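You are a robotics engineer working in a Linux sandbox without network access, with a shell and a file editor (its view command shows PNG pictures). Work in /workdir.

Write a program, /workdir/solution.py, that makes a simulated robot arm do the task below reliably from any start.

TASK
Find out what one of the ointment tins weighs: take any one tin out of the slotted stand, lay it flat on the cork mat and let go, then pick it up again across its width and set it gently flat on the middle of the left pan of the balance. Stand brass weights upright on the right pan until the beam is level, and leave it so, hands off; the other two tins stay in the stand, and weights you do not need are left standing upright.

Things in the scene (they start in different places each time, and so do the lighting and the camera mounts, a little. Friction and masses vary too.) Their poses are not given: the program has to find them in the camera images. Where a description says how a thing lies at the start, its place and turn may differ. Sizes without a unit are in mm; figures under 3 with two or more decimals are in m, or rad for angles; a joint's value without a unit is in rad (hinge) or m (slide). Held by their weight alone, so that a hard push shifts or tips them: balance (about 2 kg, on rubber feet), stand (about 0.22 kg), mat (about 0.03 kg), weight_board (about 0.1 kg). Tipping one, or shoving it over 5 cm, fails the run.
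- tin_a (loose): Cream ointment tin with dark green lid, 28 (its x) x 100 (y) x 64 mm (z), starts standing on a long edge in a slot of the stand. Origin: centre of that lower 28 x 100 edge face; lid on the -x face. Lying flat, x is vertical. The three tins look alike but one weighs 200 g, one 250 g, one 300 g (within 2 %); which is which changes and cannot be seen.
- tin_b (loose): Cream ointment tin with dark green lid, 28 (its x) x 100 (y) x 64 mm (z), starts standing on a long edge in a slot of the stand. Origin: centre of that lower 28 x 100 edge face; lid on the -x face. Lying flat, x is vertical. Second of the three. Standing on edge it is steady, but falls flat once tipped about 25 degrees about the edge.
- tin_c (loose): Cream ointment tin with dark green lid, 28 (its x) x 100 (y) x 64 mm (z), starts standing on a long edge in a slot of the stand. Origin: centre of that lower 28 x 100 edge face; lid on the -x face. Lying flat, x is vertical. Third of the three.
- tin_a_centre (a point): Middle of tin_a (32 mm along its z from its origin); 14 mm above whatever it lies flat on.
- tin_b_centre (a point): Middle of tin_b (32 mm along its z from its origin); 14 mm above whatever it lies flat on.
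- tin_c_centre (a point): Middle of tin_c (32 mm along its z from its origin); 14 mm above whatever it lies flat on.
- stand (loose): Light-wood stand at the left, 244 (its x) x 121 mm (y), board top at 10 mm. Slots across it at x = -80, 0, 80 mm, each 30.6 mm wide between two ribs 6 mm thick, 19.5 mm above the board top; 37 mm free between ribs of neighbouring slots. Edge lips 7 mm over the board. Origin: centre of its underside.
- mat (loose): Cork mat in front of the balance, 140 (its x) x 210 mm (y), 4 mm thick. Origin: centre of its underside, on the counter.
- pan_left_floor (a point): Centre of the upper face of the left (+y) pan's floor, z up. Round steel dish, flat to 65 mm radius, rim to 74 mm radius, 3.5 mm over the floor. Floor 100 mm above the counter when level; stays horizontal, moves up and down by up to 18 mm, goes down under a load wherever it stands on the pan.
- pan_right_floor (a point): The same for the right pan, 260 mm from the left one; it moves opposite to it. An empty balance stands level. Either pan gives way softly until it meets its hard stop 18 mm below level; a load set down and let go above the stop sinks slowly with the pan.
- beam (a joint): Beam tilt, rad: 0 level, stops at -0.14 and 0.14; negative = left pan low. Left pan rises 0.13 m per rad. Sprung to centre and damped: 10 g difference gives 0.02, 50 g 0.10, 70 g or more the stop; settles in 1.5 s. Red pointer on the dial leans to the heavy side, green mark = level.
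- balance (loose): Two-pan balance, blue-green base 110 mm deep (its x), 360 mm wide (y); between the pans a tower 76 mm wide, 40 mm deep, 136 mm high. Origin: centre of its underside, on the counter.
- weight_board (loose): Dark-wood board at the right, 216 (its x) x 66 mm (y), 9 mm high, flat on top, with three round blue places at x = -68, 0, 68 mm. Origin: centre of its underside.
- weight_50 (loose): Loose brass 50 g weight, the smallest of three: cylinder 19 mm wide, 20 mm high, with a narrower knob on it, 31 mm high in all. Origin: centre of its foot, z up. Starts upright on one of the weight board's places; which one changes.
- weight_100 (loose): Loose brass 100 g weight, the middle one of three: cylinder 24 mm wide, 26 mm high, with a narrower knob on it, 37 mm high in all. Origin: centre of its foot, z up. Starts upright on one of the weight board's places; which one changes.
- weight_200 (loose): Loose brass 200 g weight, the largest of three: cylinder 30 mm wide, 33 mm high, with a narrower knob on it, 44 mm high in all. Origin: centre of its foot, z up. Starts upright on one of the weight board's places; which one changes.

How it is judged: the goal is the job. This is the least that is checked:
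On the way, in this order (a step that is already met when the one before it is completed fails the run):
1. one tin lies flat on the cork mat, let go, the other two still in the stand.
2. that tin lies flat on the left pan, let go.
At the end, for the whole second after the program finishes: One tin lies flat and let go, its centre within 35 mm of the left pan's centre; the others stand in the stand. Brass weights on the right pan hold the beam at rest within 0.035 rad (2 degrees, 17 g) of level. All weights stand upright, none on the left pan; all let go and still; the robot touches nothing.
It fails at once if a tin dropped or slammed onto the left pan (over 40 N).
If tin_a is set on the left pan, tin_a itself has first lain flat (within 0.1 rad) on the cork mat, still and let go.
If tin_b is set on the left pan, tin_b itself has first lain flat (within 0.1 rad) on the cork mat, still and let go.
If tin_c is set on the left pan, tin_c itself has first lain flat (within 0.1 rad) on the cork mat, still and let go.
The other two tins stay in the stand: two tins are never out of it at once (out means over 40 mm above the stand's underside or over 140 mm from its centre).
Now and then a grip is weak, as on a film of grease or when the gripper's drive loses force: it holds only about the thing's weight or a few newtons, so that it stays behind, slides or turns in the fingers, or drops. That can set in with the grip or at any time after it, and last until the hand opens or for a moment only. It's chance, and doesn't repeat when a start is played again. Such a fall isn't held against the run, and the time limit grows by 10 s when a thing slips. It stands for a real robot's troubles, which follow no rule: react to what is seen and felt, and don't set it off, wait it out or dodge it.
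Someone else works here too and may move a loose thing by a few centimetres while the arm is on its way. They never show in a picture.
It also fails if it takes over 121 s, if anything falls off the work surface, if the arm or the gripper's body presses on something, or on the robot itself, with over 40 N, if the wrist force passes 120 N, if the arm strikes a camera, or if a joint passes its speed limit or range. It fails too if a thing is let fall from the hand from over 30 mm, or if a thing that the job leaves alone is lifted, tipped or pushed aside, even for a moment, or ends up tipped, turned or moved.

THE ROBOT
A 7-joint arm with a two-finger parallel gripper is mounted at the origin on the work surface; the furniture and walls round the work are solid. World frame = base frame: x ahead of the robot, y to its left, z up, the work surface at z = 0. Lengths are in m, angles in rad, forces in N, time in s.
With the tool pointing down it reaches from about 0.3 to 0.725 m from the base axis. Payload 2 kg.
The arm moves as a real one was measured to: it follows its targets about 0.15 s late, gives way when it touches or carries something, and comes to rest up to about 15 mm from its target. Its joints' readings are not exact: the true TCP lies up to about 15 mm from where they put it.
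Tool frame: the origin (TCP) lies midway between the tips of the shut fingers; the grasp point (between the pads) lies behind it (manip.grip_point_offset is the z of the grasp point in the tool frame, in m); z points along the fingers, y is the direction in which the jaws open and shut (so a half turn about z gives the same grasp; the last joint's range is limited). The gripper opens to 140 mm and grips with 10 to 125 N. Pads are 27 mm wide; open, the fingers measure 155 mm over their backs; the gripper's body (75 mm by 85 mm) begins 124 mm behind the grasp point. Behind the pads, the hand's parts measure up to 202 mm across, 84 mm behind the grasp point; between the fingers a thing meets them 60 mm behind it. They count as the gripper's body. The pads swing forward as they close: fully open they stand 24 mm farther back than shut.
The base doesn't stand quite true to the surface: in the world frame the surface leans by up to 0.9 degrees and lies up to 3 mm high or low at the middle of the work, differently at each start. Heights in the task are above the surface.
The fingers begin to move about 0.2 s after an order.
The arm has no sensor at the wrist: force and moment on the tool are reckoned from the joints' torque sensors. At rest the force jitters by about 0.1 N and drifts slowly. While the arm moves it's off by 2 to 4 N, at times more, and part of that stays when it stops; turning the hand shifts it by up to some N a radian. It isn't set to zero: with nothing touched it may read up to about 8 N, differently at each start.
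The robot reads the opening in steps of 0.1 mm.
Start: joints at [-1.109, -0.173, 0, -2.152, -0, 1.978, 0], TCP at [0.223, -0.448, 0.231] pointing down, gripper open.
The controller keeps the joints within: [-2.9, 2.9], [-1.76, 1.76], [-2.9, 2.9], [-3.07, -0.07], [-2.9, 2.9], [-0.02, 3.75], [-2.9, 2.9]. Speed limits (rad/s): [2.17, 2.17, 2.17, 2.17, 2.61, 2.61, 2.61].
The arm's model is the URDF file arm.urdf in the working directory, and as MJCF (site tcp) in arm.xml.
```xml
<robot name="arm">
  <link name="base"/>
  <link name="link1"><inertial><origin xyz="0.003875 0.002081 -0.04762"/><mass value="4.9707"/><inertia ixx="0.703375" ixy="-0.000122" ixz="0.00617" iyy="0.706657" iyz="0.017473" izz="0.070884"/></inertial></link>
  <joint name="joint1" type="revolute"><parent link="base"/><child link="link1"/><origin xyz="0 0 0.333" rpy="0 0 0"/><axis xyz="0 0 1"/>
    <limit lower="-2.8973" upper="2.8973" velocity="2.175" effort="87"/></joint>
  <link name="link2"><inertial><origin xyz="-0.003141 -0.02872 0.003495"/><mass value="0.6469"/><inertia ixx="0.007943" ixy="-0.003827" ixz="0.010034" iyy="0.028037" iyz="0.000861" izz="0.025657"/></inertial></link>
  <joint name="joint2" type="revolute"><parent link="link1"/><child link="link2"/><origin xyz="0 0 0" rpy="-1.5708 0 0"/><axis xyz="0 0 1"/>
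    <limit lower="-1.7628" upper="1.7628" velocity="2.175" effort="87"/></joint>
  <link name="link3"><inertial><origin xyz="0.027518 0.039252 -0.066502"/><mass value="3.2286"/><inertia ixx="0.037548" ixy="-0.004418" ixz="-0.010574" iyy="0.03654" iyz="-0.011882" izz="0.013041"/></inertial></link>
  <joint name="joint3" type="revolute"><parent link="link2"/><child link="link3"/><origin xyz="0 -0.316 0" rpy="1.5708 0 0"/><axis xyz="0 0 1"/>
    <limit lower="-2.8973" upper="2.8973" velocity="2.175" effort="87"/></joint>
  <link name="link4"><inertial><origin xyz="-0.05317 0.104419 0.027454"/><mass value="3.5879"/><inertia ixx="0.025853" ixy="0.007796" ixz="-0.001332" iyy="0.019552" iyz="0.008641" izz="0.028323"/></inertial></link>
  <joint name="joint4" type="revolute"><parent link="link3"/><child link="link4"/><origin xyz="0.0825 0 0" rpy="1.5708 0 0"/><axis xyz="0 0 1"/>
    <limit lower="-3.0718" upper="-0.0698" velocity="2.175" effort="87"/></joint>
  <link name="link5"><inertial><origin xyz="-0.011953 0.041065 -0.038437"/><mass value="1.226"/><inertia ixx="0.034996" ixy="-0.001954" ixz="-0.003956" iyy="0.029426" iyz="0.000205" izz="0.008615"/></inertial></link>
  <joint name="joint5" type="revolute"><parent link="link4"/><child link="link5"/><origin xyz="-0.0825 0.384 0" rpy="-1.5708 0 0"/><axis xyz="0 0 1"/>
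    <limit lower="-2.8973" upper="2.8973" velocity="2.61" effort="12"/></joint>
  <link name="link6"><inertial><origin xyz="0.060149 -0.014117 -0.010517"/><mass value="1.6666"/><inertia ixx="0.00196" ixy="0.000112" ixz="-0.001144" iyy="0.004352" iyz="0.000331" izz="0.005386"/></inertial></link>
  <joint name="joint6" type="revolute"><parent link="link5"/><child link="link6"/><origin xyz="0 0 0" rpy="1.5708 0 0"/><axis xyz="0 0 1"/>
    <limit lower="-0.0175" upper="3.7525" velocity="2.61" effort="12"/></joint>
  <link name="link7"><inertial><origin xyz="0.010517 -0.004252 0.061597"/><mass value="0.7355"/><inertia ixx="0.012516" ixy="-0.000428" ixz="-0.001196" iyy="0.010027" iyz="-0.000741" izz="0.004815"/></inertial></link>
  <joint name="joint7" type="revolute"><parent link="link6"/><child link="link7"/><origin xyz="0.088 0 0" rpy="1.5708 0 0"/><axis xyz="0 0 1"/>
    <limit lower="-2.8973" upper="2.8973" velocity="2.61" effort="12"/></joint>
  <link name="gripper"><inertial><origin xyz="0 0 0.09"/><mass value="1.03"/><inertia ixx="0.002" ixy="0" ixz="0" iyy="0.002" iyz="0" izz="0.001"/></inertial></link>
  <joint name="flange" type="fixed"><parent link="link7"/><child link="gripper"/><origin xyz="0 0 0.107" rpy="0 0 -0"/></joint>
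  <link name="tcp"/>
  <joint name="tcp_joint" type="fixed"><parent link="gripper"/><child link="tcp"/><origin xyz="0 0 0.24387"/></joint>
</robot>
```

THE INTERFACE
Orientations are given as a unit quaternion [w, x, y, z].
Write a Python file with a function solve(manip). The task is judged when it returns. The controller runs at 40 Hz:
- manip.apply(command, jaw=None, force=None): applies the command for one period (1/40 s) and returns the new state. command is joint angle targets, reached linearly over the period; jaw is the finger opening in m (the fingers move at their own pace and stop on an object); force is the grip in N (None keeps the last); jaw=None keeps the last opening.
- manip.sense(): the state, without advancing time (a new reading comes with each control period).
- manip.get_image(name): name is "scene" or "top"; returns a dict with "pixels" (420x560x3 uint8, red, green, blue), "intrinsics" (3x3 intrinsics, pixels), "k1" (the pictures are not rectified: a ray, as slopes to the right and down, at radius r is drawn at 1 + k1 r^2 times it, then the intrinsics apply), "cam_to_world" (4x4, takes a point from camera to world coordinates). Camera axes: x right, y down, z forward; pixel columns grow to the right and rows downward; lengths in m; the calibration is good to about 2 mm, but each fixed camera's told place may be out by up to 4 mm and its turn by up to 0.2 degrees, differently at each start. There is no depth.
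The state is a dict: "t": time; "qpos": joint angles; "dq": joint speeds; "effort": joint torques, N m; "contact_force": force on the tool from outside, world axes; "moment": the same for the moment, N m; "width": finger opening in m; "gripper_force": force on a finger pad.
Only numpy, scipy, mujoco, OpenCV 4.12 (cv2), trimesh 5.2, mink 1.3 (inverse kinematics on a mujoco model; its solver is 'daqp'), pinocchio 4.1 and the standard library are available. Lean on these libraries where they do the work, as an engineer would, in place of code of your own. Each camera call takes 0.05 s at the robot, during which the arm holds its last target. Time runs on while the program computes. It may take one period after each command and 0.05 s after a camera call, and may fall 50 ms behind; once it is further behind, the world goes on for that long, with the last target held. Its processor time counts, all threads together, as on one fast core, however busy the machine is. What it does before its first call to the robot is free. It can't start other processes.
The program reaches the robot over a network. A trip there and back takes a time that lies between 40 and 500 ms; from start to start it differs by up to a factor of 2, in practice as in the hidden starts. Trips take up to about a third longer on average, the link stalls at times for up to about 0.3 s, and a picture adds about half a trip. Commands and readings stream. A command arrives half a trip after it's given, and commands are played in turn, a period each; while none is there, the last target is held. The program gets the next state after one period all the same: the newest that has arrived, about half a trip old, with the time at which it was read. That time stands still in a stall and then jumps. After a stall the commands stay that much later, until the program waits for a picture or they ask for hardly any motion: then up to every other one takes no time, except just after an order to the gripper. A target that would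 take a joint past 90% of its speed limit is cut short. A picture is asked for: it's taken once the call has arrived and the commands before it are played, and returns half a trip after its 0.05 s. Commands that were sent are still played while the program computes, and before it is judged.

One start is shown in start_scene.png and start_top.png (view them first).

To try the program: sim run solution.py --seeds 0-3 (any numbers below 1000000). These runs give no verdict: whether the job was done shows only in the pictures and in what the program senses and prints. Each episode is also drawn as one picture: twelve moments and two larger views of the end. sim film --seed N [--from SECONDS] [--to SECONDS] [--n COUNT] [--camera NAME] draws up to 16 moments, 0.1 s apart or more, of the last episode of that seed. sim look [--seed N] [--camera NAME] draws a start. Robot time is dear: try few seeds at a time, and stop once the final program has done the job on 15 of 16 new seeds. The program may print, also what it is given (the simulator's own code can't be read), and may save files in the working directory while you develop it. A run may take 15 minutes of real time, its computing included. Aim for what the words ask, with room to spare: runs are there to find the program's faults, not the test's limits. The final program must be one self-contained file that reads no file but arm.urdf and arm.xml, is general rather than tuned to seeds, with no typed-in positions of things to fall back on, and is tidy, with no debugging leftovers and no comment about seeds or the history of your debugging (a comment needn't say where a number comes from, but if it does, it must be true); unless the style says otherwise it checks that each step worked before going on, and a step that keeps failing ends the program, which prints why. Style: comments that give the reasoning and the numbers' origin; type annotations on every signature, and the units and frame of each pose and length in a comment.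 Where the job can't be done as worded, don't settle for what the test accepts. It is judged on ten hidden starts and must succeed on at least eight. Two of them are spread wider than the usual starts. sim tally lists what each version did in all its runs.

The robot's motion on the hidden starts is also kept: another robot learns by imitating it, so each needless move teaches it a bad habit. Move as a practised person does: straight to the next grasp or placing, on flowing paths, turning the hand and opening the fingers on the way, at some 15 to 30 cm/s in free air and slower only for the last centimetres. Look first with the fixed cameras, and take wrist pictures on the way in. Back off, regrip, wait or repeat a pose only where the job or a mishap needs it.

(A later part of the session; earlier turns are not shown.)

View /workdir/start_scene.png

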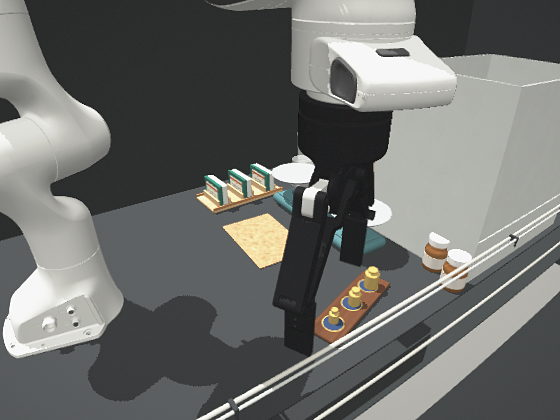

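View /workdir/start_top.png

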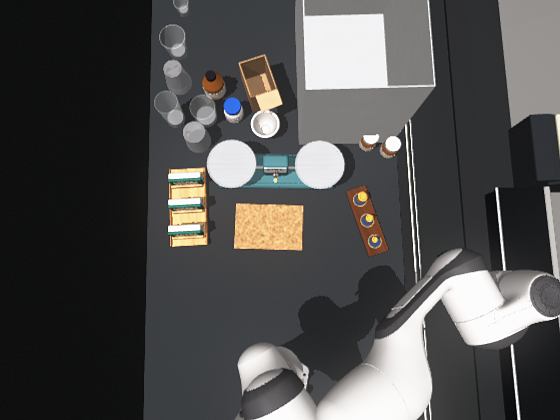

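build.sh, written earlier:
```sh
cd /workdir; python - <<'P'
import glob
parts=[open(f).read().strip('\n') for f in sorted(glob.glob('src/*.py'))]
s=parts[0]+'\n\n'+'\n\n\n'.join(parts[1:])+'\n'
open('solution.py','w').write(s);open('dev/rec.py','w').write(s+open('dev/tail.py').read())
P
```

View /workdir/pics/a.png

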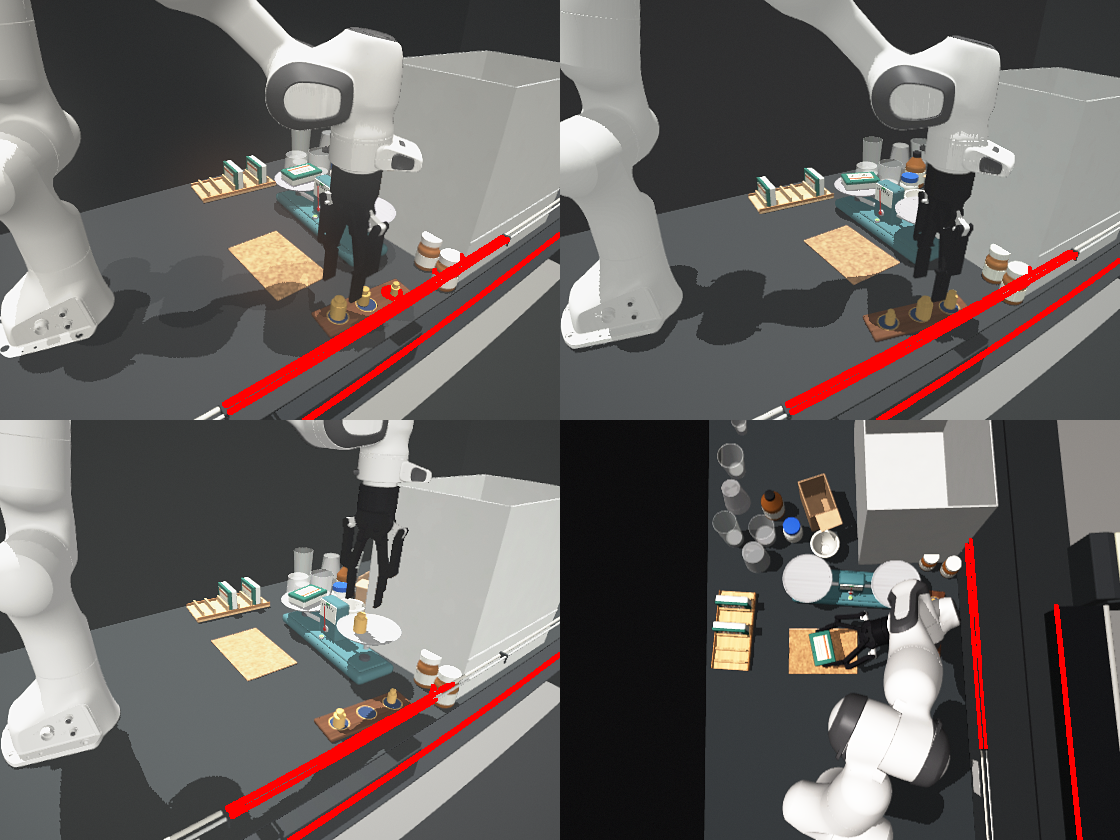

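```bash
cd /workdir; PYTHONPATH=dev python - <<'E'
from ed import ed
ed('30_vision.py',("    thin = cv2.morph","    is_long[0]"),'''    red, _, blue = cv2.split(pixels)
    thin = cv2.morphologyEx(blue, cv2.MORPH_TOPHAT, np.ones((9, 9))) > 45
    white = cv2.absdiff(red, blue) < 25
    _, labels, stats, _ = cv2.connectedComponentsWithStats((thin & white).astype(np.uint8))
    is_long = np.hypot(stats[:, cv2.CC_STAT_WIDTH], stats[:, cv2.CC_STAT_HEIGHT]) > 120
''',"over 150 px","over 120 px")
ed('40_arm.py',('''            if self.state["width"] < self.least_width:''',"    def drive"),'''            has_struck |= np.linalg.norm(self.state["contact_force"] - rest_force) > FORCE_LIMIT
            if has_struck or self.has_lost_grip():
                brake -= 0.1  # stops along the path within a quarter of a second
        if has_struck:  # the target has run on past the obstacle: back to just before it
            touched = np.linalg.norm(path - self.state["qpos"], axis=1).argmin()
            back = min(clock, max(0, touched - 4))
            for moment in np.linspace(clock, back, 2 + int(clock - back)):
                self.drive(curve(moment), np.zeros(7), np.zeros(7))
        self.drive(self.joints, np.zeros(7), np.zeros(7))
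        if self.has_lost_grip():
            raise Mishap("it slipped out of the fingers")
        if has_struck:
            raise Mishap("the hand ran into something")

    def has_lost_grip(self) -> bool:
        """Whether the fingers have closed on nothing where they should hold a thing."""
        return bool(self.state["width"] < self.least_width)

''','clock, brake, speed, trouble = 0.0, 1.0, np.zeros(7), ""','clock, brake, speed, has_struck = 0.0, 1.0, np.zeros(7), False',"brake > 0:","brake > 0.05:")
ed('50_scene.py',("    def search_near","    def track_balance"),'''    def seatings(self, view: View, name: str, frame: Array) -> list[Array]:
        """One picture gives only a line of sight to a tin or weight seen at a pose (m, table
        frame). Gives the poses along that line at which it would rest on something."""
        camera = view.camera(self.arm.calibration)
        pixel = view.project(camera, frame[None, :3, 3])
        above = frame[2, 3] - lowest(BODIES[name].at(frame))
        points = {support: view.on_level(camera, pixel, above + self.top(support))[0]
                  for support in (None, *SUPPORTS)}
        return [pose(point, frame[:3, :3]) for support, point in points.items()
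                if self.support_below(point) == support]

    def track(self, views: Sequence[View], name: str, reach: float = MOVE_REACH,
              least_score: float = SEEN) -> bool:
        """Looks for a thing within reach (m) of its last place, resting the same way up,
        and tells whether it was seen."""
        if name == "balance":
            return self.track_balance(views)
        last, shape, group = self.poses[name], SHAPES[name], [name]
        if name == "stand":  # its tins are the clearer part of it
            group += self.riders(name)
            shape = self.solids(*(set(self.poses) - set(group))).at(np.linalg.inv(last))
        others = self.screens(*group)
        result, frame = self.best_pose(views, name, shape, [last], others)
        if result.score < WELL_SEEN:
            yaws = [0] if name in WEIGHTS and last[2, 2] > 0.9 else [0, -10, 10, -20, 20]
            turned = [slid(last, yaw * DEG * Z) for yaw in yaws]
            frames = self.proposals(views[0], shape, turned, reach, others, 2)
            elsewhere = self.best_pose(views, name, shape, frames, others)
            if elsewhere[0].score > max(result.score + 0.1, CLEARLY_SEEN):
                result, frame = elsewhere
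        if name not in FURNITURE and result.score >= least_score and (
                self.support_below(frame[:3, 3]) != self.support_of(name)):
            result, frame = self.best_pose(views, name, shape,
                                           self.seatings(views[0], name, frame), others)
        if result.score >= least_score:
            self.put(name, frame)
        return result.score >= least_score

''',("    def is_still_there","    def is_hidden"),"","tried[0][0] < 0.7","tried[0][0] < WELL_SEEN",
"IN_VIEW =","WELL_SEEN = 0.7  # score from which there is no need to look elsewhere for a better fit\nIN_VIEW =",
("        camera, frames = top.camera","        result, frame = self.best_pose(views, name, shape, frames, others)\n        if result.score == 0"),'''        frames = [frame for rough in self.proposals(top, shape, ways, 0.38, None, 24)
                  for frame in self.seatings(top, name, rough)]
''',
"    # ---- calibration",'''    def put_down(self, name: str, frame: Array) -> None:
        """Notes a thing let go at a pose (m, table frame): it settles on what is below it,
        in the nearest way of resting."""
        axis = frame[:3, np.abs(frame[2, :3]).argmax()]
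        level = Rotation.align_vectors(np.sign(axis[2]) * Z, axis)[0].as_matrix()
        frame = pose(frame[:3, 3], level @ frame[:3, :3])
        floor = self.top(self.support_below(frame[:3, 3] + 0.02 * Z))  # a pan may be pressed
        self.poses[name] = shifted(frame, (floor - lowest(BODIES[name].at(frame))) * Z)

    # ---- calibration''',"slid(last, np.array([0, 0, yaw * DEG]))","slid(last, yaw * DEG * Z)")
ed('70_job.py',("        is_there = scene.track","            raise Mishap(\"it is not where"),"        if not scene.track(views, name) and not scene.is_hidden(views, name):\n",
"option, support = self.grasp_of(name, FAIR_ROOM), scene.support_of(name)","option = self.grasp_of(name, FAIR_ROOM)",
("        arm.order_fingers(0.0, GRIP","            self.open_fingers(width, option.opening)"),'''        width = self.close_fingers(option, GRIP_FORCE["weight" if name in WEIGHTS else "tin"])
        # Out of a slot the tin must clear the 19.5 mm ribs; a pan follows its load up.
        self.rise = 0.025 if scene.support_of(name) in ("stand", *PANS) else 0.008
        if abs(width - option.width) > WIDTH_TOLERANCE:
''',
"    def correct_weight_names",'''    def close_fingers(self, option: Option, force: float) -> float:
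        """Grips with force (N) and gives the width (m) of what is between the pads. A grip
        that feels slack is opened and taken again, twice at most."""
        arm = self.arm
        for tries_left in (2, 1, 0):
            arm.order_fingers(0.0, force)
            width = arm.await_grip(option.opening)
            felt = arm.state["gripper_force"]
            if felt > 0.3 * force or width < 0.5 * option.width or not tries_left:
                break
            self.open_fingers(width, option.opening)
            arm.await_opening(option.opening - 0.002)
        return width + PAD_GIVE * felt

    def correct_weight_names''',
("        origin, width = scene.poses.pop","    def place_for"),'''        origin, width = scene.poses.pop(name), arm.state["width"]
        self.grip = grip
        try:
            for tries_left in (2, 1, 0):
                try:
                    self.set_down(name, support)
                    break
                except Mishap as mishap:
                    if arm.has_lost_grip():
                        self.guess_landing(name, origin)
                        raise
                    if not tries_left:
                        raise Failure(f"the {name} cannot be set down: {mishap}") from mishap
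                    self.rise = 0.02
        finally:
            self.held, arm.load, arm.least_width = None, 0.0, 0.0
        self.open_fingers(arm.state["width"], width + 2 * FINGER_ROOM)
        self.rise = 0.015
        scene.put_down(name, arm.tool(arm.joints) @ self.grip)
        scene.put_balance(scene.poses["balance"], self.tilt_for(self.mass))

    def guess_landing(self, name: str, origin: Array) -> None:
        """Notes the likeliest place of a thing that has slipped out: where it was taken
        from (m, table frame) if the hand had hardly left, else below the hand."""
        frame = self.arm.tool(self.arm.state["qpos"]) @ self.grip
        if flat_distance(frame, origin) < 0.08:
            self.scene.poses[name] = origin
        else:
            self.scene.put_down(name, frame)

''',
("    def set_down","        press = HARD"),'''    def set_down(self, name: str, support: str) -> None:
        """Brings the held thing onto a support."""
        arm, scene = self.arm, self.scene
        self.held = BODIES[name].at(self.grip)
        aim, support = self.place_for(name, support, WIDE_ROOM if support == "mat" else FAIR_ROOM)
        self.go(raised(aim, HOVER))
        # A hand that leans far hides its load from the side; an upright one, from above.
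        views = arm.look("top" if abs(aim[4]) > 45 * DEG else "scene")
        if arm.has_lost_grip():
            raise Mishap("it slipped out of the fingers")
        scene.sight_hand(views, self.held)
        self.grip = scene.track_held(views, name, self.grip)
        self.held = BODIES[name].at(self.grip)
        scene.robot = join(scene.robot, self.held.at(arm.tool(arm.state["qpos"])))
        self.review(views, support)
        aim, support = self.place_for(name, support, CLOSE_ROOM)
''',"sink=press + 0.012)\n        return grip\n","sink=press + 0.012)\n",
("    def place_for","        if name in WEIGHTS and abs(tilt)"),'''    def place_for(self, name: str, support: str, wanted: float) -> tuple[Array, str]:
        """Aim (m, rad; table frame) and support for setting the held thing down, for a
        wanted clearance (m)."""
        tilt = righting_tilt(name, self.grip)
''',"plan_place(name, grip, tilt","plan_place(name, self.grip, tilt",
"        self.rise = 0.0  # m that","        self.grip = np.eye(4)  # pose of that thing, m, tool frame\n        self.rise = 0.0  # m that",
("        if name in scene.poses and name not in SUPPORTS","        side = LOOKOUT"),'''        if name not in FURNITURE:
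            below = highest(BODIES[name].at(scene.poses[name])) + 0.025 - arm.aim()[2]
            if below > 0.005:  # the fingers would hide it, or even press on it
                self.go(raised(arm.aim(), below), straight=True)
            views = arm.look("scene")
            scene.place_robot()
            self.review(views, None)
            if scene.track(views, name, 0.03, CLEARLY_SEEN):
                return
''',"        self.rise = 0.02\n        self.go(np.r_[LOOK","        self.go(np.r_[LOOK",
"        frame, grip = self.pick(self.tin)","        frame = self.pick(self.tin)","self.place(self.tin, grip, ","self.place(self.tin, ",
"        self.place(name, self.pick(name)[1], support)","        self.pick(name)\n        self.place(name, support)",
"def pick(self, name: str) -> tuple[Array, Array]:\n        \"\"\"Grips a thing. Gives its pose (m) in the table frame and in the tool frame.","def pick(self, name: str) -> Array:\n        \"\"\"Grips a thing, and gives the pose (m, table frame) in which it was found.",
"        grip = squared(","        self.grip = squared(","        return frame, grip\n","        return frame\n",
"def place(self, name: str, grip: Array, support: str) -> None:\n        \"\"\"Sets the thing held at grip (m, tool frame) down","def place(self, name: str, support: str) -> None:\n        \"\"\"Sets the held thing down","        self.grip = grip\n","")
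E
sed -i "/is_still_there/d" dev/tail.py
cat > dev/inject.py <<'E'

# ---------------- dev: provoke one drop per entry (kind, nth pick of that kind, metres of travel)
_ap=_Rec.apply; _J={'n':{}, 'left':0,'arm':None}
_pick=Job.pick
def _pick2(s,name):
    r=_pick(s,name);k='w' if name in WEIGHTS else 't';_J['n'][k]=_J['n'].get(k,0)+1
    _J['arm']=next(((d,s.arm.tool(s.arm.joints)[:3,3],s.arm.state['width']) for kk,n,d in INJECT if kk==k and n==_J['n'][k]),None);return r
Job.pick=_pick2
def _ap2(s,c,jaw=None,force=None):
    a=_CUR['arm']
    if _J['arm'] and np.linalg.norm(a.tool(a.joints)[:3,3]-_J['arm'][1])>_J['arm'][0]: _J['left']=14;_J['w']=_J['arm'][2]+.008;_J['arm']=None;print('inject',round(a.state['t'],1))
    if _J['left']: _J['left']-=1;jaw=_J['w'] if _J['left'] else 0.0
    return _ap(s,c,jaw,force)
_Rec.apply=_ap2
E
mk(){ (cat dev/rec.py; echo "INJECT=$2"; cat dev/inject.py) > dev/$1.py; }; sh dev/build.sh; mk injA "[('t',1,.11),('w',1,.10)]"; sim run dev/injA.py --seeds 6-7; python dev/sheet.py 6 7
```

```text
seed 6: ran (53.89 s, 4.5 s of it while the program computed)
  peaks (forces smoothed over 0.04 s; joint_speed as a share of its limit): {'wrist_N': 38.38, 'joint_speed': 0.66}
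  printed:
    inject 9.5
    near tin: it slipped out of the fingers
    inject 37.6
    200 g weight: it slipped out of the fingers
    200 g weight: the hand ran into something
    Stopped: there is no clear way for the hand.
    data/r_220858124.pkl
seed 7: ran (31.81 s, 4.29 s of it while the program computed)
  peaks (forces smoothed over 0.04 s; joint_speed as a share of its limit): {'wrist_N': 10.49, 'joint_speed': 0.66}
  printed:
    inject 10.3
    far tin: it slipped out of the fingers
    far tin: the fingers closed to 85 mm
    Stopped: the hand cannot get at the far tin.
    data/r_220837265.pkl
seed 6 drawn, picture: /workdir/pics/film_11_6.png
seed 7 drawn, picture: /workdir/pics/film_11_7.png
2 run
```

```bash
cd /workdir; for r in 220858124 220837265; do python dev/ev.py data/r_$r.pkl x | grep -vE "track  .*(mat|stand|board|balance) (True|False) d=\[-?[0-3]\.., -?[0-3]\.."; echo; done
```

View /workdir/pics/film_11_6.png

View /workdir/pics/film_11_7.png

```text
  0.0 p1 sight_hand  107ms d=[8.2, 5.2, -3.4] [0.76]
  0.0 p1 survey      1219ms  [0.91, 0.91, 0.91, 0.95, 0.95, 0.55, 0.56, 0.39, 0.56, 0.82, 0.82, 0.54]
  0.0 p1 plan_grasp    4ms near tin cost 0.032 [418.8, 304.1, 27.8] yaw -2 tilt 30 
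  0.0 p1 plan_grasp    7ms middle tin cost 0.032 [498.7, 307.6, 27.8] yaw -2 tilt 30 
  0.0 p1 plan_grasp    4ms far tin cost 0.032 [578.7, 300.1, 27.8] yaw -2 tilt 30 
  0.0 p1 plan_grasp    3ms near tin cost 0.032 [418.8, 304.1, 27.8] yaw -2 tilt 30 
  6.0 p2 look          7ms ('scene',) err [0.1, 0.1, 0.3, -1.0, -1.9, 0.7] w=130.0 gf=0.0 
  6.0 p2 sight_hand   33ms d=[-0.4, -0.6, -0.9] [0.63]
  6.0 p2 track         7ms near tin True d=[-0.6, -0.4, 0.0] beam 0.002 [0.79]
  6.0 p2 plan_grasp    4ms near tin cost 0.000 [418.4, 305.5, 27.8] yaw -2 tilt 30 
  7.8 p2 await_grip    5ms w=98.4 gf=56.7 err [1.4, 1.9, 0.9, 2.5, -3.1, 2.2] 
  7.8 p2 plan_place  176ms near tin mat cost 0.120 [408.6, -70.8, 13.1] yaw 88 tilt -60 
 11.3 p3 look          8ms ('scene',) err [-0.4, -0.4, 2.5, -4.0, 4.5, 5.5] w=0.0 gf=0.0 
 11.3 p3 track        44ms near tin False d=[0.0, 0.0, 0.0] beam 0.002 [0.05, 0.17, 0.06]
 15.1 p5 look         12ms ('top', 'scene') err [-0.3, -0.1, 0.2, -1.1, -3.6, -3.6] w=70.0 gf=0.0 
 15.1 p5 track        12ms 50 g weight True d=[-0.1, 0.0, 0.0] beam 0.001 [0.8]
 15.1 p5 track         7ms 100 g weight True d=[-0.1, -0.1, 0.0] beam 0.001 [0.74]
 15.1 p5 track         7ms 200 g weight True d=[-0.2, 0.1, 0.0] beam 0.001 [0.74]
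 15.1 p5 find_anywhere 735ms near tin True [[0.0, -0.44, 0.898, 0.479], [0.0, 0.898, 0.44, 0.188], [-1.0, 0.0, 0.0, 0.014]] [0.79, 0.64, 0.95, 0.71, 0.77, 0.95, 0.45, 0.71, 0.79, 0.62, 0.49, 0.64]
 15.1 p5 plan_grasp    4ms near tin cost 0.020 [479.5, 187.8, 3.4] yaw -64 tilt 0 
 19.5 p6 look          8ms ('scene',) err [-0.2, -0.6, -0.1, -2.7, 0.8, 2.0] w=94.1 gf=0.0 
 19.5 p6 sight_hand   37ms d=[-0.3, 0.3, -0.1] [0.69]
 19.5 p6 track         8ms near tin True d=[0.2, 0.9, 0.0] beam 0.002 [0.8]
 19.5 p6 plan_grasp    7ms near tin cost 0.000 [480.0, 189.0, 3.4] yaw -63 tilt 0 
 21.4 p6 await_grip    8ms w=62.0 gf=54.2 err [-0.3, -0.9, -0.6, -2.3, -1.2, -0.7] 
 21.4 p6 plan_place   15ms near tin mat cost 0.051 [409.7, -57.8, 6.7] yaw -63 tilt 0 
 23.5 p7 look          8ms ('scene',) err [-0.7, -1.1, 0.3, -3.8, 0.6, 2.2] w=62.0 gf=53.4 
 23.5 p7 sight_hand   42ms d=[-0.1, 0.1, -0.0] [0.75]
 23.5 p7 track_held   11ms near tin [2.1, 0.0, -2.1, -0.0, 9.5, 0.0] [0.83]
 23.5 p7 plan_place    7ms near tin mat cost 0.004 [408.4, -56.1, 4.7] yaw -63 tilt -0 
 24.9 p7 open_fingers   3ms err [1.1, -0.9, 3.2, -2.8, -3.0, 0.6] 
 24.9 p7 plan_grasp    6ms near tin cost 0.000 [409.2, -57.5, 7.4] yaw -63 tilt 0 
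 26.4 p8 look          6ms ('scene',) err [0.2, -0.5, 0.1, -1.2, 0.9, 1.9] w=94.1 gf=0.0 
 26.4 p8 sight_hand   36ms d=[-0.1, 0.1, 0.0] [0.74]
 26.4 p8 track         8ms near tin True d=[2.6, 0.6, 0.0] beam 0.001 [0.86]
 26.4 p8 plan_grasp    7ms near tin cost 0.000 [411.9, -56.9, 7.4] yaw -63 tilt 0 
 28.2 p8 await_grip    7ms w=62.0 gf=53.3 err [0.1, -1.5, 0.5, -2.7, -1.3, 2.1] 
 28.2 p8 plan_place    3ms near tin left pan cost 0.052 [608.4, 109.7, 104.0] yaw -63 tilt 0 
 30.8 p9 look          6ms ('scene',) err [0.4, -0.6, -1.1, -3.2, 2.2, 1.5] w=62.0 gf=52.8 
 30.8 p9 sight_hand   34ms d=[0.1, 0.2, -0.1] [0.68]
 30.8 p9 track_held    8ms near tin [1.3, 0.0, -1.5, -0.0, 10.5, 0.0] [0.63]
 30.8 p9 plan_place    3ms near tin left pan cost 0.003 [607.3, 111.1, 102.6] yaw -63 tilt -0 
 32.2 p9 open_fingers   3ms err [0.6, -1.3, -0.3, -5.3, -0.9, -1.4] 
 32.2 p9 plan_grasp   16ms 200 g weight cost 0.029 [591.5, -271.3, 15.6] yaw -75 tilt 0 
 35.1 p10 look          6ms ('scene',) err [-0.1, -1.5, -0.3, -2.9, 1.1, -0.3] w=60.0 gf=0.0 
 35.1 p10 sight_hand   37ms d=[0.0, 0.2, -0.1] [0.7]
 35.1 p10 track         4ms 200 g weight True d=[-1.9, -0.8, 0.0] beam -0.136 [0.79]
 35.1 p10 plan_grasp   12ms 200 g weight cost 0.000 [589.5, -272.3, 15.6] yaw -75 tilt 0 
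 36.9 p10 await_grip    4ms w=28.4 gf=29.8 err [0.3, -1.8, -0.4, -3.5, -0.3, -0.4] 
 36.9 p10 plan_place    7ms 200 g weight right pan cost 0.020 [597.5, -174.5, 123.9] yaw -75 tilt 0 
 39.8 p11 look          6ms ('scene',) err [0.8, -1.6, -0.9, -3.9, 3.2, 1.3] w=0.0 gf=0.0 
 39.8 p11 track        11ms 200 g weight False d=[0.0, 0.0, 0.0] beam -0.136 [0.0]
 42.9 p13 look         12ms ('top', 'scene') err [-1.1, 0.7, 0.4, 0.9, -1.6, -0.9] w=70.0 gf=0.0 
 42.9 p13 track        48ms near tin True d=[3.6, 3.0, 0.0] beam -0.136 [0.68, 0.68, 0.68]
 42.9 p13 track        11ms 50 g weight True d=[0.2, 2.7, 0.0] beam -0.136 [0.76]
 42.9 p13 track         8ms 100 g weight True d=[0.1, 3.0, 0.0] beam -0.136 [0.73]
 42.9 p13 find_anywhere 291ms 200 g weight True [[1.0, 0.018, 0.0, 0.583], [-0.018, 1.0, 0.0, -0.233], [0.0, 0.0, 1.0, 0.0]] [0.77, 0.2, 0.09, 0.21, 0.21, 0.34, 0.26, 0.0, 0.33, 0.25, 0.2, 0.27]
 42.9 p13 plan_grasp   68ms 200 g weight cost 0.086 [583.2, -230.8, 10.1] yaw -90 tilt -15 
 46.5 p14 look          6ms ('scene',) err [-9.5, -3.1, 3.7, -3.5, 17.0, 7.8] w=60.0 gf=2.9 
 46.5 p14 sight_hand   35ms d=[0.2, 0.1, -0.1] [0.74]
 46.5 p14 track         4ms 200 g weight True d=[-0.8, -0.8, 0.0] beam 0.151 [0.77]
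 46.5 p14 plan_grasp   19ms 200 g weight cost 0.030 [582.5, -233.9, 6.6] yaw -105 tilt 0 
 48.7 p15 look          7ms ('scene',) err [1.2, -5.4, 1.9, -10.0, 1.6, -7.3] w=60.0 gf=0.0 
 48.7 p15 track         3ms 200 g weight True d=[0.6, 0.4, 0.0] beam -0.134 [0.8]
 48.7 p15 plan_grasp   36ms 200 g weight cost 0.059 [583.1, -231.2, 10.1] yaw -90 tilt -15 
 50.2 p16 look          6ms ('scene',) err [-1.2, -1.4, -0.8, -0.2, 5.1, 2.2] w=60.0 gf=0.0 
 50.2 p16 sight_hand   35ms d=[0.1, 0.1, -0.1] [0.76]
 50.2 p16 track         8ms 200 g weight True d=[-0.2, -0.1, 0.0] beam -0.136 [0.79]
 50.2 p16 plan_grasp   27ms 200 g weight cost 0.049 [582.9, -233.5, 6.6] yaw -105 tilt 0 
 52.4 p16 await_grip    7ms w=28.2 gf=31.9 err [6.7, -3.4, 4.5, -12.2, -17.4, -0.4] 
 52.4 p16 plan_place   14ms 200 g weight right pan cost 0.020 [592.6, -174.9, 128.5] yaw -90 tilt 0 

  0.0 p1 sight_hand   96ms d=[6.9, 5.5, -5.0] [0.76]
  0.0 p1 survey      1243ms  [0.91, 0.91, 0.91, 0.93, 0.93, 0.51, 0.56, 0.4, 0.43, 0.88, 0.88, 0.56]
  0.0 p1 plan_grasp   11ms near tin cost 0.085 [372.8, 258.8, 27.8] yaw 4 tilt -30 
  0.0 p1 plan_grasp   11ms middle tin cost 0.085 [452.2, 264.0, 27.8] yaw 4 tilt -30 
  0.0 p1 plan_grasp    4ms far tin cost 0.035 [540.0, 272.2, 27.8] yaw 4 tilt 30 
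  0.0 p1 plan_grasp    4ms far tin cost 0.035 [540.0, 272.2, 27.8] yaw 4 tilt 30 
  6.7 p2 look          6ms ('scene',) err [0.1, -0.0, 0.1, -1.3, -0.9, -0.3] w=130.0 gf=0.0 
  6.7 p2 sight_hand   41ms d=[-0.0, -0.9, -0.7] [0.58]
  6.7 p2 track        12ms far tin True d=[0.1, -0.7, 0.0] beam 0.001 [0.81]
  6.7 p2 plan_grasp   12ms far tin cost 0.000 [539.9, 273.0, 27.8] yaw 4 tilt 30 
  8.7 p2 await_grip    9ms w=98.4 gf=56.2 err [2.0, 0.4, 0.7, -0.3, -3.7, 1.2] 
  8.7 p2 plan_place  243ms far tin mat cost 0.105 [404.1, 28.6, 12.3] yaw -86 tilt -60 
 12.7 p3 look          6ms ('scene',) err [0.4, 1.7, 2.2, 11.8, -4.1, 4.7] w=0.0 gf=0.0 
 12.7 p3 track        35ms far tin False d=[0.0, 0.0, 0.0] beam 0.001 [0.12, 0.12, 0.11]
 16.5 p5 look         13ms ('top', 'scene') err [-0.4, -0.1, 0.3, -1.1, -3.6, -1.1] w=70.0 gf=0.0 
 16.5 p5 track        11ms 50 g weight True d=[-0.2, 0.2, 0.0] beam 0.001 [0.82]
 16.5 p5 track         7ms 100 g weight True d=[-0.0, -0.1, 0.0] beam 0.001 [0.72]
 16.5 p5 track         8ms 200 g weight True d=[0.1, -0.3, 0.0] beam 0.001 [0.72]
 16.5 p5 find_anywhere 619ms far tin True [[0.0, -0.076, -0.997, 0.477], [0.0, 0.997, -0.076, 0.266], [1.0, 0.0, 0.0, 0.024]] [0.72, 0.72, 0.89, 0.76, 0.65, 0.25, 0.67, 0.82, 0.22, 0.86, 0.25, 0.71]
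 16.5 p5 plan_grasp    3ms far tin cost 0.083 [477.3, 266.2, 13.4] yaw -86 tilt 0 
 21.2 p6 look          7ms ('scene',) err [-0.3, -0.8, -0.4, -5.4, 2.3, 1.3] w=94.1 gf=0.0 
 21.2 p6 sight_hand   31ms d=[-0.2, 0.3, -0.0] [0.62]
 21.2 p6 track        23ms far tin False d=[0.0, 0.0, 0.0] beam 0.001 [0.28, 0.28, 0.09]
 21.2 p6 plan_grasp    7ms far tin cost 0.000 [478.0, 267.0, 13.4] yaw -86 tilt 0 
 23.1 p6 await_grip    6ms w=83.1 gf=57.2 err [0.5, -0.4, -0.0, -1.4, -2.2, 2.1] 
 23.7 p6 open_fingers   5ms err [-0.0, -0.7, -0.9, -2.0, -1.0, 2.2] 
 25.2 p7 look          8ms ('scene',) err [0.3, -1.6, -1.2, -8.9, 1.7, 2.6] w=94.1 gf=0.0 
 25.2 p7 track        23ms far tin False d=[0.0, 0.0, 0.0] beam 0.001 [0.28, 0.31, 0.25]
 29.2 p9 look         29ms ('top', 'scene') err [-1.0, -1.8, 0.7, -3.7, -2.1, 1.5] w=70.0 gf=0.0 
 29.2 p9 track        28ms 50 g weight True d=[-0.0, -0.0, 0.0] beam 0.001 [0.81]
 29.2 p9 track         7ms 100 g weight True d=[-0.0, 0.0, 0.0] beam 0.001 [0.71]
 29.2 p9 track         7ms 200 g weight True d=[-0.0, -0.0, 0.0] beam 0.001 [0.73]
 29.2 p9 find_anywhere 719ms far tin True [[-0.0, -0.317, -0.948, 0.506], [0.0, -0.948, 0.317, 0.135], [-1.0, 0.0, 0.0, 0.014]] [0.72, 0.72, 0.89, 0.62, 0.26, 0.6, 0.67, 0.88, 0.22, 0.7, 0.25, 0.18]
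 29.2 p9 plan_grasp   20ms far tin None
```

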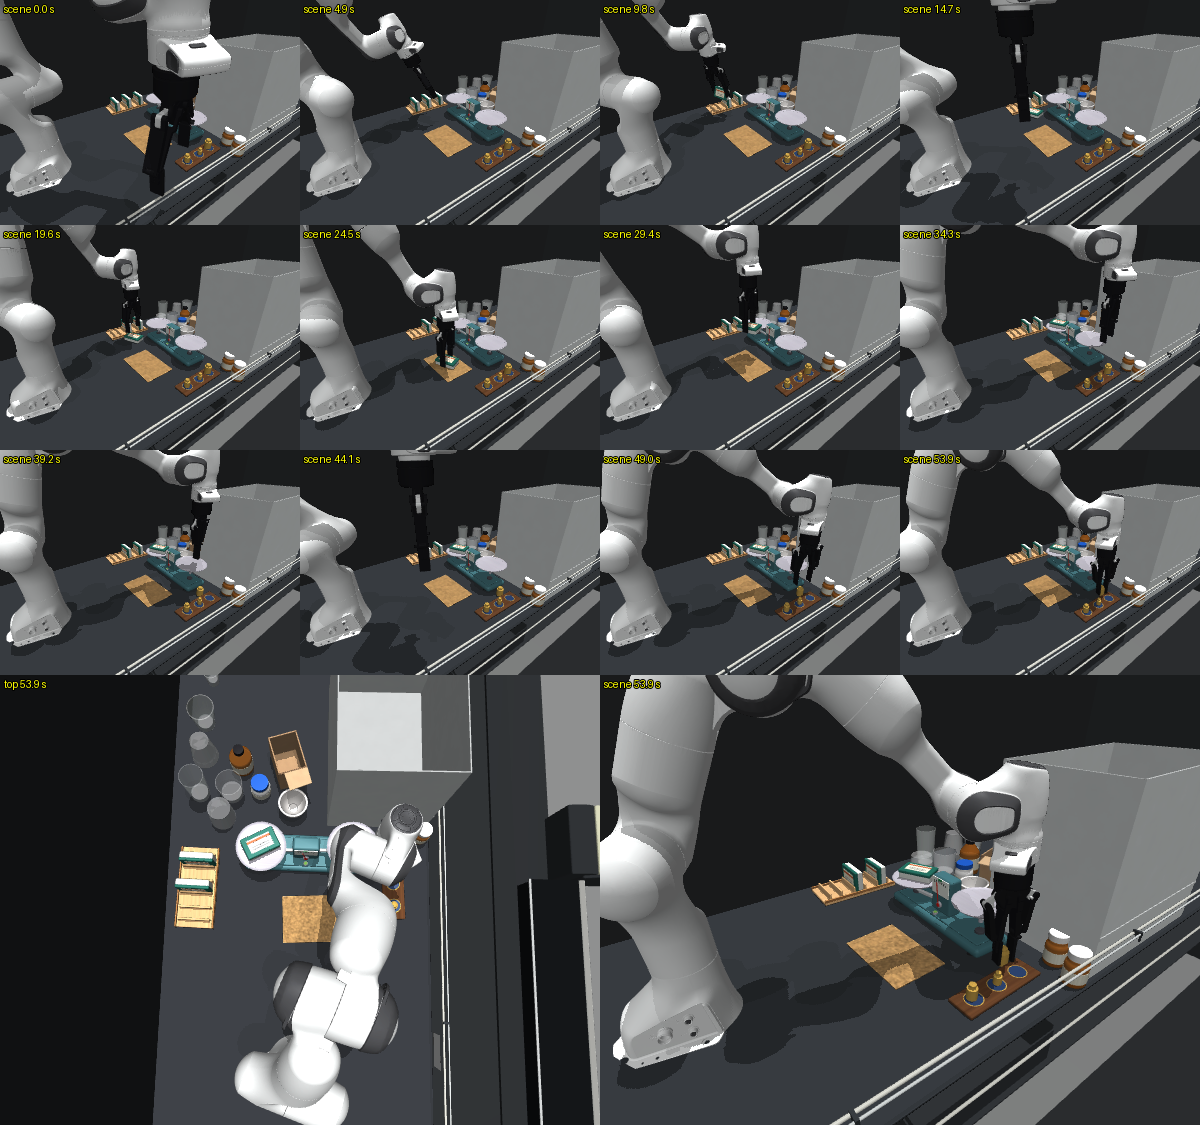

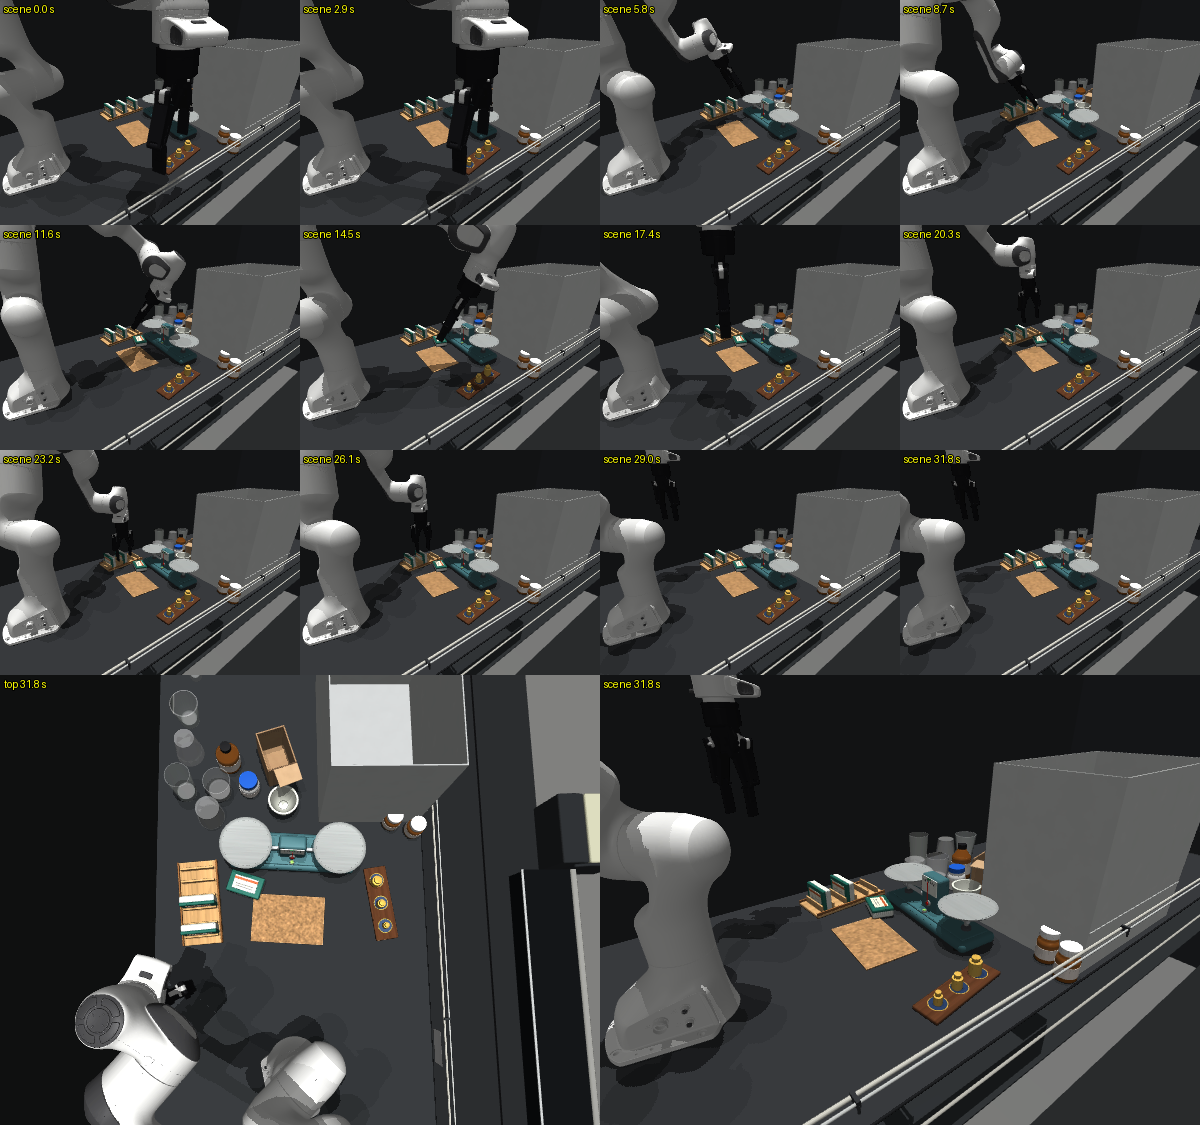

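```bash
cd /workdir; PYTHONPATH=dev python - <<'E'
from ed import ed
ed('20_shapes.py',"BODIES = {**SHAPES, **dict.fromkeys(TINS, box((0, 0, 0), 2 * TIN_HALF / MM))}",
'''BODIES = {**SHAPES, **dict.fromkeys(TINS, box((0, 0, 0), 2 * TIN_HALF / MM)),
          **dict.fromkeys(PANS, join(disc(148, -10, 3.5), disc(50, -60, 0))),
          "balance": join(box((0, 0, 16), (110, 360, 32)), box((0, 0, 68), (40, 76, 136)),
                          box((0, 0, 53), (16, 276, 46)))}''')
ed('40_arm.py',("def raised(","class Kinematics"),'''def raised(aim: Array, height: float, slant: Array = UP) -> Array:
    """The aim moved up by height (m), along slant (change of aim for each metre of height)."""
    return aim + height * slant


''',"FORCE_LIMIT =","UP = np.eye(5)[2]\nFORCE_LIMIT =")
ed('50_scene.py',('    def solids(','    def screens'),'''    def solids(self, *left_out: str | None, shapes: dict[str, Shape] = SHAPES) -> Shape:
        """All things but the ones named, in the table frame."""
        return join(*(shapes[name].at(frame) for name, frame in self.poses.items()
                      if name not in left_out))

    def has_room(self, name: str, frame: Array) -> bool:
        """Whether a tin or weight can be at a pose (m, table frame) without being more
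        than 5 mm inside another tin or weight, or the balance."""
        points = np.vstack([BODIES[name].at(frame).skin(0.015), frame[:3, 3]])
        others = self.solids(name, "mat", "board", "stand", *PANS, shapes=BODIES)
        return bool(others.distance(points).min() > -0.005)

''',("        \"\"\"The best fitting of several","    def seatings"),'''        """The best fitting of several poses (m, table frame). A fit to the whole outline
        is worth a little more than one to a part of it."""
        best, best_merit = (Fit(np.zeros(3), LEVEL_SPREAD, 0.0, 0.0), np.eye(4)), 0.0
        for frame in frames:
            result, frame = self.settle(views, shape, frame, others)
            merit = result.score * (0.75 + 0.25 * result.share) * (result.share >= IN_VIEW)
            if merit > best_merit and (name in FURNITURE or self.has_room(name, frame)):
                best, best_merit = (result, frame), merit
        return best

''',"others).share < 0.5\n                   for view in views)","others).share\n                   < 1.2 * IN_VIEW for view in views)",
"for frame in self.seatings(top, name, rough)]","for frame in self.seatings(top, name, rough) if self.has_room(name, frame)]")
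ed('60_planner.py',("    width: float  # m across the thing","def heading"),'''    opening: float  # m between the pads on coming and going
    width: float  # m across the thing
    slant: Array  # the way in and out: change of aim for each metre of height


''',("def grasp(","def tin_grasps"),'''def grasps(cost: float, tips: Array, yaw: float, tilt: float, width: float,
           along_fingers: bool) -> list[Option]:
    """Grasps that close to width (m) with the fingertips at a point (m, table frame): one
    opened well, and one barely, for tight places. Of the equal yaws (rad) they take the one
    that keeps the last joint nearest its middle. They come in along the fingers, or plumb."""
    yaw = bearing(tips) + (yaw - bearing(tips) + np.pi) % (2 * np.pi) - np.pi
    aim = np.append(tips, (yaw, tilt))
    fingers = np.append(tool_pose(aim)[:3, 2], (0, 0))
    slant = fingers / fingers[2] if along_fingers else UP
    return [Option(cost + extra, aim + setback(width) * fingers, width + 2 * gap, width, slant)
            for extra, gap in ((0.0, FINGER_ROOM), (0.12, FINGER_ROOM / 2))]


def plain_grasps(cost: float, foot: Array, yaws: Iterable[float], width: float) -> list[Option]:
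    """Grasps from above of a thing that rests on the point foot (m, table frame). Leaning
    the hand gets it under a pan's rim; the pads' lower corners then keep the same height."""
    options = []
    for yaw, tilt in itertools.product(yaws, np.array([0, -15, 15, -30, 30, -45, 45]) * DEG):
        dip = (PAD_HALF - 0.005) * abs(np.sin(tilt))
        tips = foot + (TIP_ROOM + dip) * Z + 0.004 * np.tan(tilt) * heading(yaw)
        options += grasps(cost + 0.4 * abs(tilt), tips, yaw, tilt, width, True)
    return options


''',"the pads' lower corners then keep the same height.","the tips are then held a little higher.",
"""    if up == 0:  # flat: across its width
        return upright_grasps(centre - TIN_HALF[0] * Z, yaws(2), 2 * TIN_HALF[2], 0.0)
""","""    if up == 0:  # flat: across its width, or by its ends if it fell where that is blocked
        foot = centre - TIN_HALF[0] * Z
        return (plain_grasps(0.0, foot, yaws(2), 2 * TIN_HALF[2])
                + plain_grasps(0.5, foot, yaws(1), 2 * TIN_HALF[1]))
""","""        options.append(grasp(0.05 * lid_down + 0.2 * (tilt - TURN_TILT), tips, yaw, side * tilt,
                             2 * TIN_HALF[across]))""","""        options += grasps(0.05 * lid_down + 0.2 * (tilt - TURN_TILT), tips, yaw, side * tilt,
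                          2 * TIN_HALF[across], False)""",
"upright_grasps(foot, np.arange(24) * 15 * DEG, diameter, 0.0)","plain_grasps(0.0, foot, np.arange(24) * 15 * DEG, diameter)",
"""brings down.
    options = []
""","""brings down.
    # Where that is blocked, it is first carried off as it lies.
    under = foot + WEIGHTS[name][2] * MM / 2 * axis - (diameter / 2 + 0.003) * Z
    options = plain_grasps(0.5, under, (bearing(axis), bearing(-axis)), diameter)
""","""        options.append(grasp(0.2 * abs(tilt - TURN_TILT), tips, bearing(-side * axis),
                             side * tilt, diameter))""","""        options += grasps(0.2 * abs(tilt - TURN_TILT), tips, bearing(-side * axis), side * tilt,
                          diameter, True)""",
("def arch(","    run = (second"),'''def arch(start: Array, first: Array, second: Array, goal: Array) -> Array:
    """Aims (m, rad; table frame) from start to goal that round the corners first and second."""
''',
("    def room_gauge","    def spots"),'''    def room_gauge(self, *left_out: str | None) -> Callable[[Array, Array], float]:
        """A function that gives the clearance (m) of points (m, tool frame) at an aim."""
        things = self.scene.solids("mat", "board", *left_out, shapes=BODIES)  # those are floor

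        def room(points: Array, aim: Array) -> float:
            placed = carry(tool_pose(aim), points)
            low = placed[placed[:, 2] < 0.19]  # nothing but the bin comes near that height
            return min(BIN.distance(placed).min(), things.distance(low).min(initial=1.0))

        return room

    def choose(self, options: Sequence[Option], held: Shape | None, wanted: float,
               *left_out: str | None) -> Option | None:
        """The reachable option of least cost, counting the hand's turn and any lack of the
        wanted clearance (m) from the things not left out. held is in the tool frame."""
        room, yaw = self.room_gauge(*left_out), self.arm.aim()[3]
        points = {opening: body_points(opening, held)
                  for opening in {option.opening for option in options}}
        heights = (0.0, 0.025, 0.05, 0.08)  # m along the way in
        queue = [(option.cost + YAW_COST * abs(option.aim[3] - yaw), index, 0, wanted)
                 for index, option in enumerate(options)]
        heapq.heapify(queue)
        while queue:  # each further test is only made on whatever is best so far
            cost, index, tested, gap = heapq.heappop(queue)
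            option = options[index]
            if tested < len(heights):
                aim = raised(option.aim, heights[tested], option.slant)
                now = min(gap, room(points[option.opening], aim))
                if now > LEAST_ROOM:
                    heapq.heappush(queue, (cost + ROOM_COST * (gap - now), index, tested + 1, now))
            elif self.arm.can_reach(option.aim):
                return replace(option, cost=cost)
        return None

    def plan_grasp(self, name: str, wanted: float) -> Option | None:
        """The best grasp of a tin or weight where it is now, for a wanted clearance (m)."""
        frame, support = self.scene.poses[name], self.scene.support_of(name)
        options = weight_grasps(name, frame) if name in WEIGHTS else tin_grasps(frame)
        return self.choose(options, None, wanted, name, None if support == "balance" else support)

''',"class Planner:",'''def body_points(opening: float, held: Shape | None) -> Array:
    """Points (m, tool frame) all over the hand at an opening (m), and over what it holds.
    They lie closer together than the thinnest obstacle, a pan, is thick."""
    hand = hand_shape(opening)
    return (hand if held is None else join(hand, held)).skin(0.012)


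class Planner:''',
("                    options.append(Option(cost + detour","    def plan_way"),'''                    options.append(Option(cost + detour, np.append(offset, (yaw, tilt)),
                                          width + 2 * FINGER_ROOM, width, UP))
        return self.choose(options, held, wanted, support)

''',("    def plan_way","        least = min("),'''    def plan_way(self, goal: Array, points: Array, rise: Array, sink: Array) -> Array:
        """Aims to goal (m, rad; table frame) for points (m, tool frame): straight off by
        the change of aim rise, over the best arch, and straight in from goal + sink."""
        start, room = self.arm.aim(), partial(self.room_gauge(), points)
        first, last = start + rise, goal + sink
        slants = [step / step[2] if step[2] else UP for step in (rise, sink)]
        at_first, at_last = room(first), room(last)
''',"            way = arch(first, last, min(first[2], last[2]) + extra, rise > 0)\n",'''            level = min(first[2], last[2]) + extra
            way = arch(first, raised(first, max(0.04 * (rise[2] > 0), level - first[2]), slants[0]),
                       raised(last, max(0.015, level - last[2]), slants[1]), last)
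''',"covered[-1], 0.01), 0.025)","covered[-1], 0.01), 0.02)")
ed('10_geometry.py',"from typing","from functools import partial\nfrom typing")
ed('70_job.py',"self.rise = 0.0  # m that the next move must first go straight up","self.rise = 0 * UP  # change of aim (m) with which the next move must set off",
"        if self.rise:\n","        if self.rise.any():\n",
("    def go(","    def grasp_of"),'''    def go(self, goal: Array, opening: float | None = None, sink: Array = 0 * UP,
           straight: bool = False) -> None:
        """Moves to goal (m, rad; table frame), straight and gently from goal + sink on,
        sending the fingers to opening (m) once they are clear of what they leave."""
        arm = self.arm
        points = body_points(arm.state["width"] if opening is None else opening, self.held)
        way = (np.array([arm.aim(), goal]) if straight
               else self.planner.plan_way(goal, points, self.rise, sink))
        is_leaving, self.rise = self.rise.any(), 0 * UP
        arm.follow(timed(way, is_leaving, sink.any()), opening, 0.05 * is_leaving)

''',"height + HOVER - option.aim[2]), option.opening)","height + HOVER - option.aim[2], option.slant), option.opening)",
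"sink=height - option.aim[2] + 0.004)","(height - option.aim[2] + 0.004) * option.slant)",
"self.rise = 0.025 if scene.support_of(name) in (\"stand\", *PANS) else 0.008","self.rise = option.slant * (0.025 if scene.support_of(name) in (\"stand\", *PANS) else 0.008)",
"self.rise = 0.02\n","self.rise = 0.02 * UP\n","self.rise = 0.015\n","self.rise = 0.015 * UP\n","sink=press + 0.012)","sink=(press + 0.012) * UP)",
("        is_flat = is_at","    def move_weight"),'''        is_flat = is_at_rest_right(self.tin, frame)
        self.has_lain |= is_flat and self.scene.covers("mat", carry(frame, BOX_POINTS * TIN_HALF))
        is_across = self.arm.state["width"] < TIN_HALF[1] + TIN_HALF[2]
        self.place(self.tin, "left pan" if self.has_lain and is_flat and is_across else "mat")

''',"Takes the tin to the mat, or to the left pan if it has lain on the mat.","Takes the tin to the mat; to the left pan once it has lain there, gripped across.",
"self.go(raised(arm.aim(), below), straight=True)","self.go(raised(arm.aim(), below, self.rise / self.rise[2] if self.rise[2] else UP),\n                        straight=True)",
("        side = LOOKOUT","            views = arm.look(\"top\", \"scene\")"),'''        # The lookout on the right is nearer to the weights; the one on the left hides nothing.
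        for side in (-1 if name in WEIGHTS else 1, 1, -1):
            yaw = side * LOOKOUT_BEARING
            lookout = np.r_[LOOKOUT_RADIUS * heading(yaw) + LOOKOUT_HEIGHT * Z, yaw / 2, 0]
            if np.linalg.norm(lookout - arm.aim()) > 0.05:
                self.go(lookout, 0.07)
''',"if other == name or not scene.track(views, other, 0.02)]","if other == name or other not in scene.poses\n                    or not (scene.track(views, other) or scene.is_hidden(views, other))]")
E
cat > dev/t5.py <<'E'
exec(open('/workdir/dev/lib.py').read())
for r,k,n in(('220858124',13,'200 g weight'),('220837265',5,'far tin'),('220837265',9,'far tin'),('220858124',5,'near tin')):
    run=load(r);sc,v=restore(run,k);top=View('top',run[1][k-1]['im']);sc.poses.pop(n);FITLOG.clear();t=time.process_time()
    print(sc.find_anywhere(top,v,n),time.process_time()-t,sc.poses[n][:3].ravel(),sorted([(round(f.score,2),round(f.share,1)) for f in FITLOG])[::-1][:8])
    pl=Planner(sc.arm,sc);t=time.process_time();o=pl.plan_grasp(n,FAIR_ROOM);print(o,time.process_time()-t)
    if o:
        h=raised(o.aim,.08,o.slant);w=pl.plan_way(h,body_points(o.opening,None),0*UP,0*UP);room=pl.room_gauge();P=body_points(o.opening,None);print(min(room(P,a) for a in w),len(P),time.process_time()-t)
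E
python dev/t5.py
```

```text
True 0.34247055000000004 [ 1.     0.018  0.     0.583 -0.018  1.     0.    -0.233  0.     0.     1.     0.   ] [(0.78, np.float64(0.8)), (0.77, np.float64(0.8)), (0.34, np.float64(0.8)), (0.29, np.float64(0.8)), (0.28, np.float64(1.0)), (0.27, np.float64(1.0)), (0.27, np.float64(1.0)), (0.27, np.float64(0.9))]
Option(cost=np.float64(0.13820174714731812), aim=array([ 0.583, -0.232,  0.009, -1.571, -0.262]), opening=0.06, width=0.03, slant=array([-0.   , -0.268,  1.   , -0.   , -0.   ])) 0.05784371399999988
0.017371744334522127 706 0.09718397099999998
True 0.5317442430000001 [-0.    -0.317 -0.949  0.505  0.    -0.949  0.317  0.135 -1.     0.     0.     0.014] [(0.76, np.float64(1.0)), (0.76, np.float64(0.5)), (0.72, np.float64(1.0)), (0.72, np.float64(1.0)), (0.72, np.float64(1.0)), (0.71, np.float64(1.0)), (0.65, np.float64(0.5)), (0.53, np.float64(0.7))]
Option(cost=np.float64(0.6030006501221554), aim=array([ 0.505,  0.135, -0.004, -0.322,  0.   ]), opening=np.float64(0.13), width=np.float64(0.1), slant=array([-0., -0.,  1., -0., -0.])) 0.03943824900000026
0.02111515797262963 706 0.07461410500000021
True 0.5667559039999999 [-0.    -0.317 -0.948  0.506  0.    -0.948  0.317  0.135 -1.     0.     0.     0.014] [(0.76, np.float64(1.0)), (0.72, np.float64(1.0)), (0.72, np.float64(1.0)), (0.72, np.float64(1.0)), (0.71, np.float64(1.0)), (0.62, np.float64(0.5)), (0.6, np.float64(0.5)), (0.45, np.float64(0.6))]
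Option(cost=np.float64(0.6191572022700058), aim=array([ 0.506,  0.135, -0.004, -0.323,  0.   ]), opening=np.float64(0.13), width=np.float64(0.1), slant=array([-0., -0.,  1., -0., -0.])) 0.041098073000000124
0.02165888927988803 706 0.06665198000000006
True 0.4938827319999999 [ 0.    -0.44   0.898  0.479  0.     0.898  0.44   0.188 -1.     0.     0.     0.014] [(0.81, np.float64(1.0)), (0.79, np.float64(1.0)), (0.79, np.float64(1.0)), (0.64, np.float64(1.0)), (0.64, np.float64(1.0)), (0.3, np.float64(0.8))]
Option(cost=np.float64(0.01972983962594331), aim=array([ 0.479,  0.188,  0.003, -1.115,  0.   ]), opening=np.float64(0.094), width=np.float64(0.064), slant=array([-0., -0.,  1., -0., -0.])) 0.010544122000000211
0.03670305853148773 706 0.04744107100000017
```

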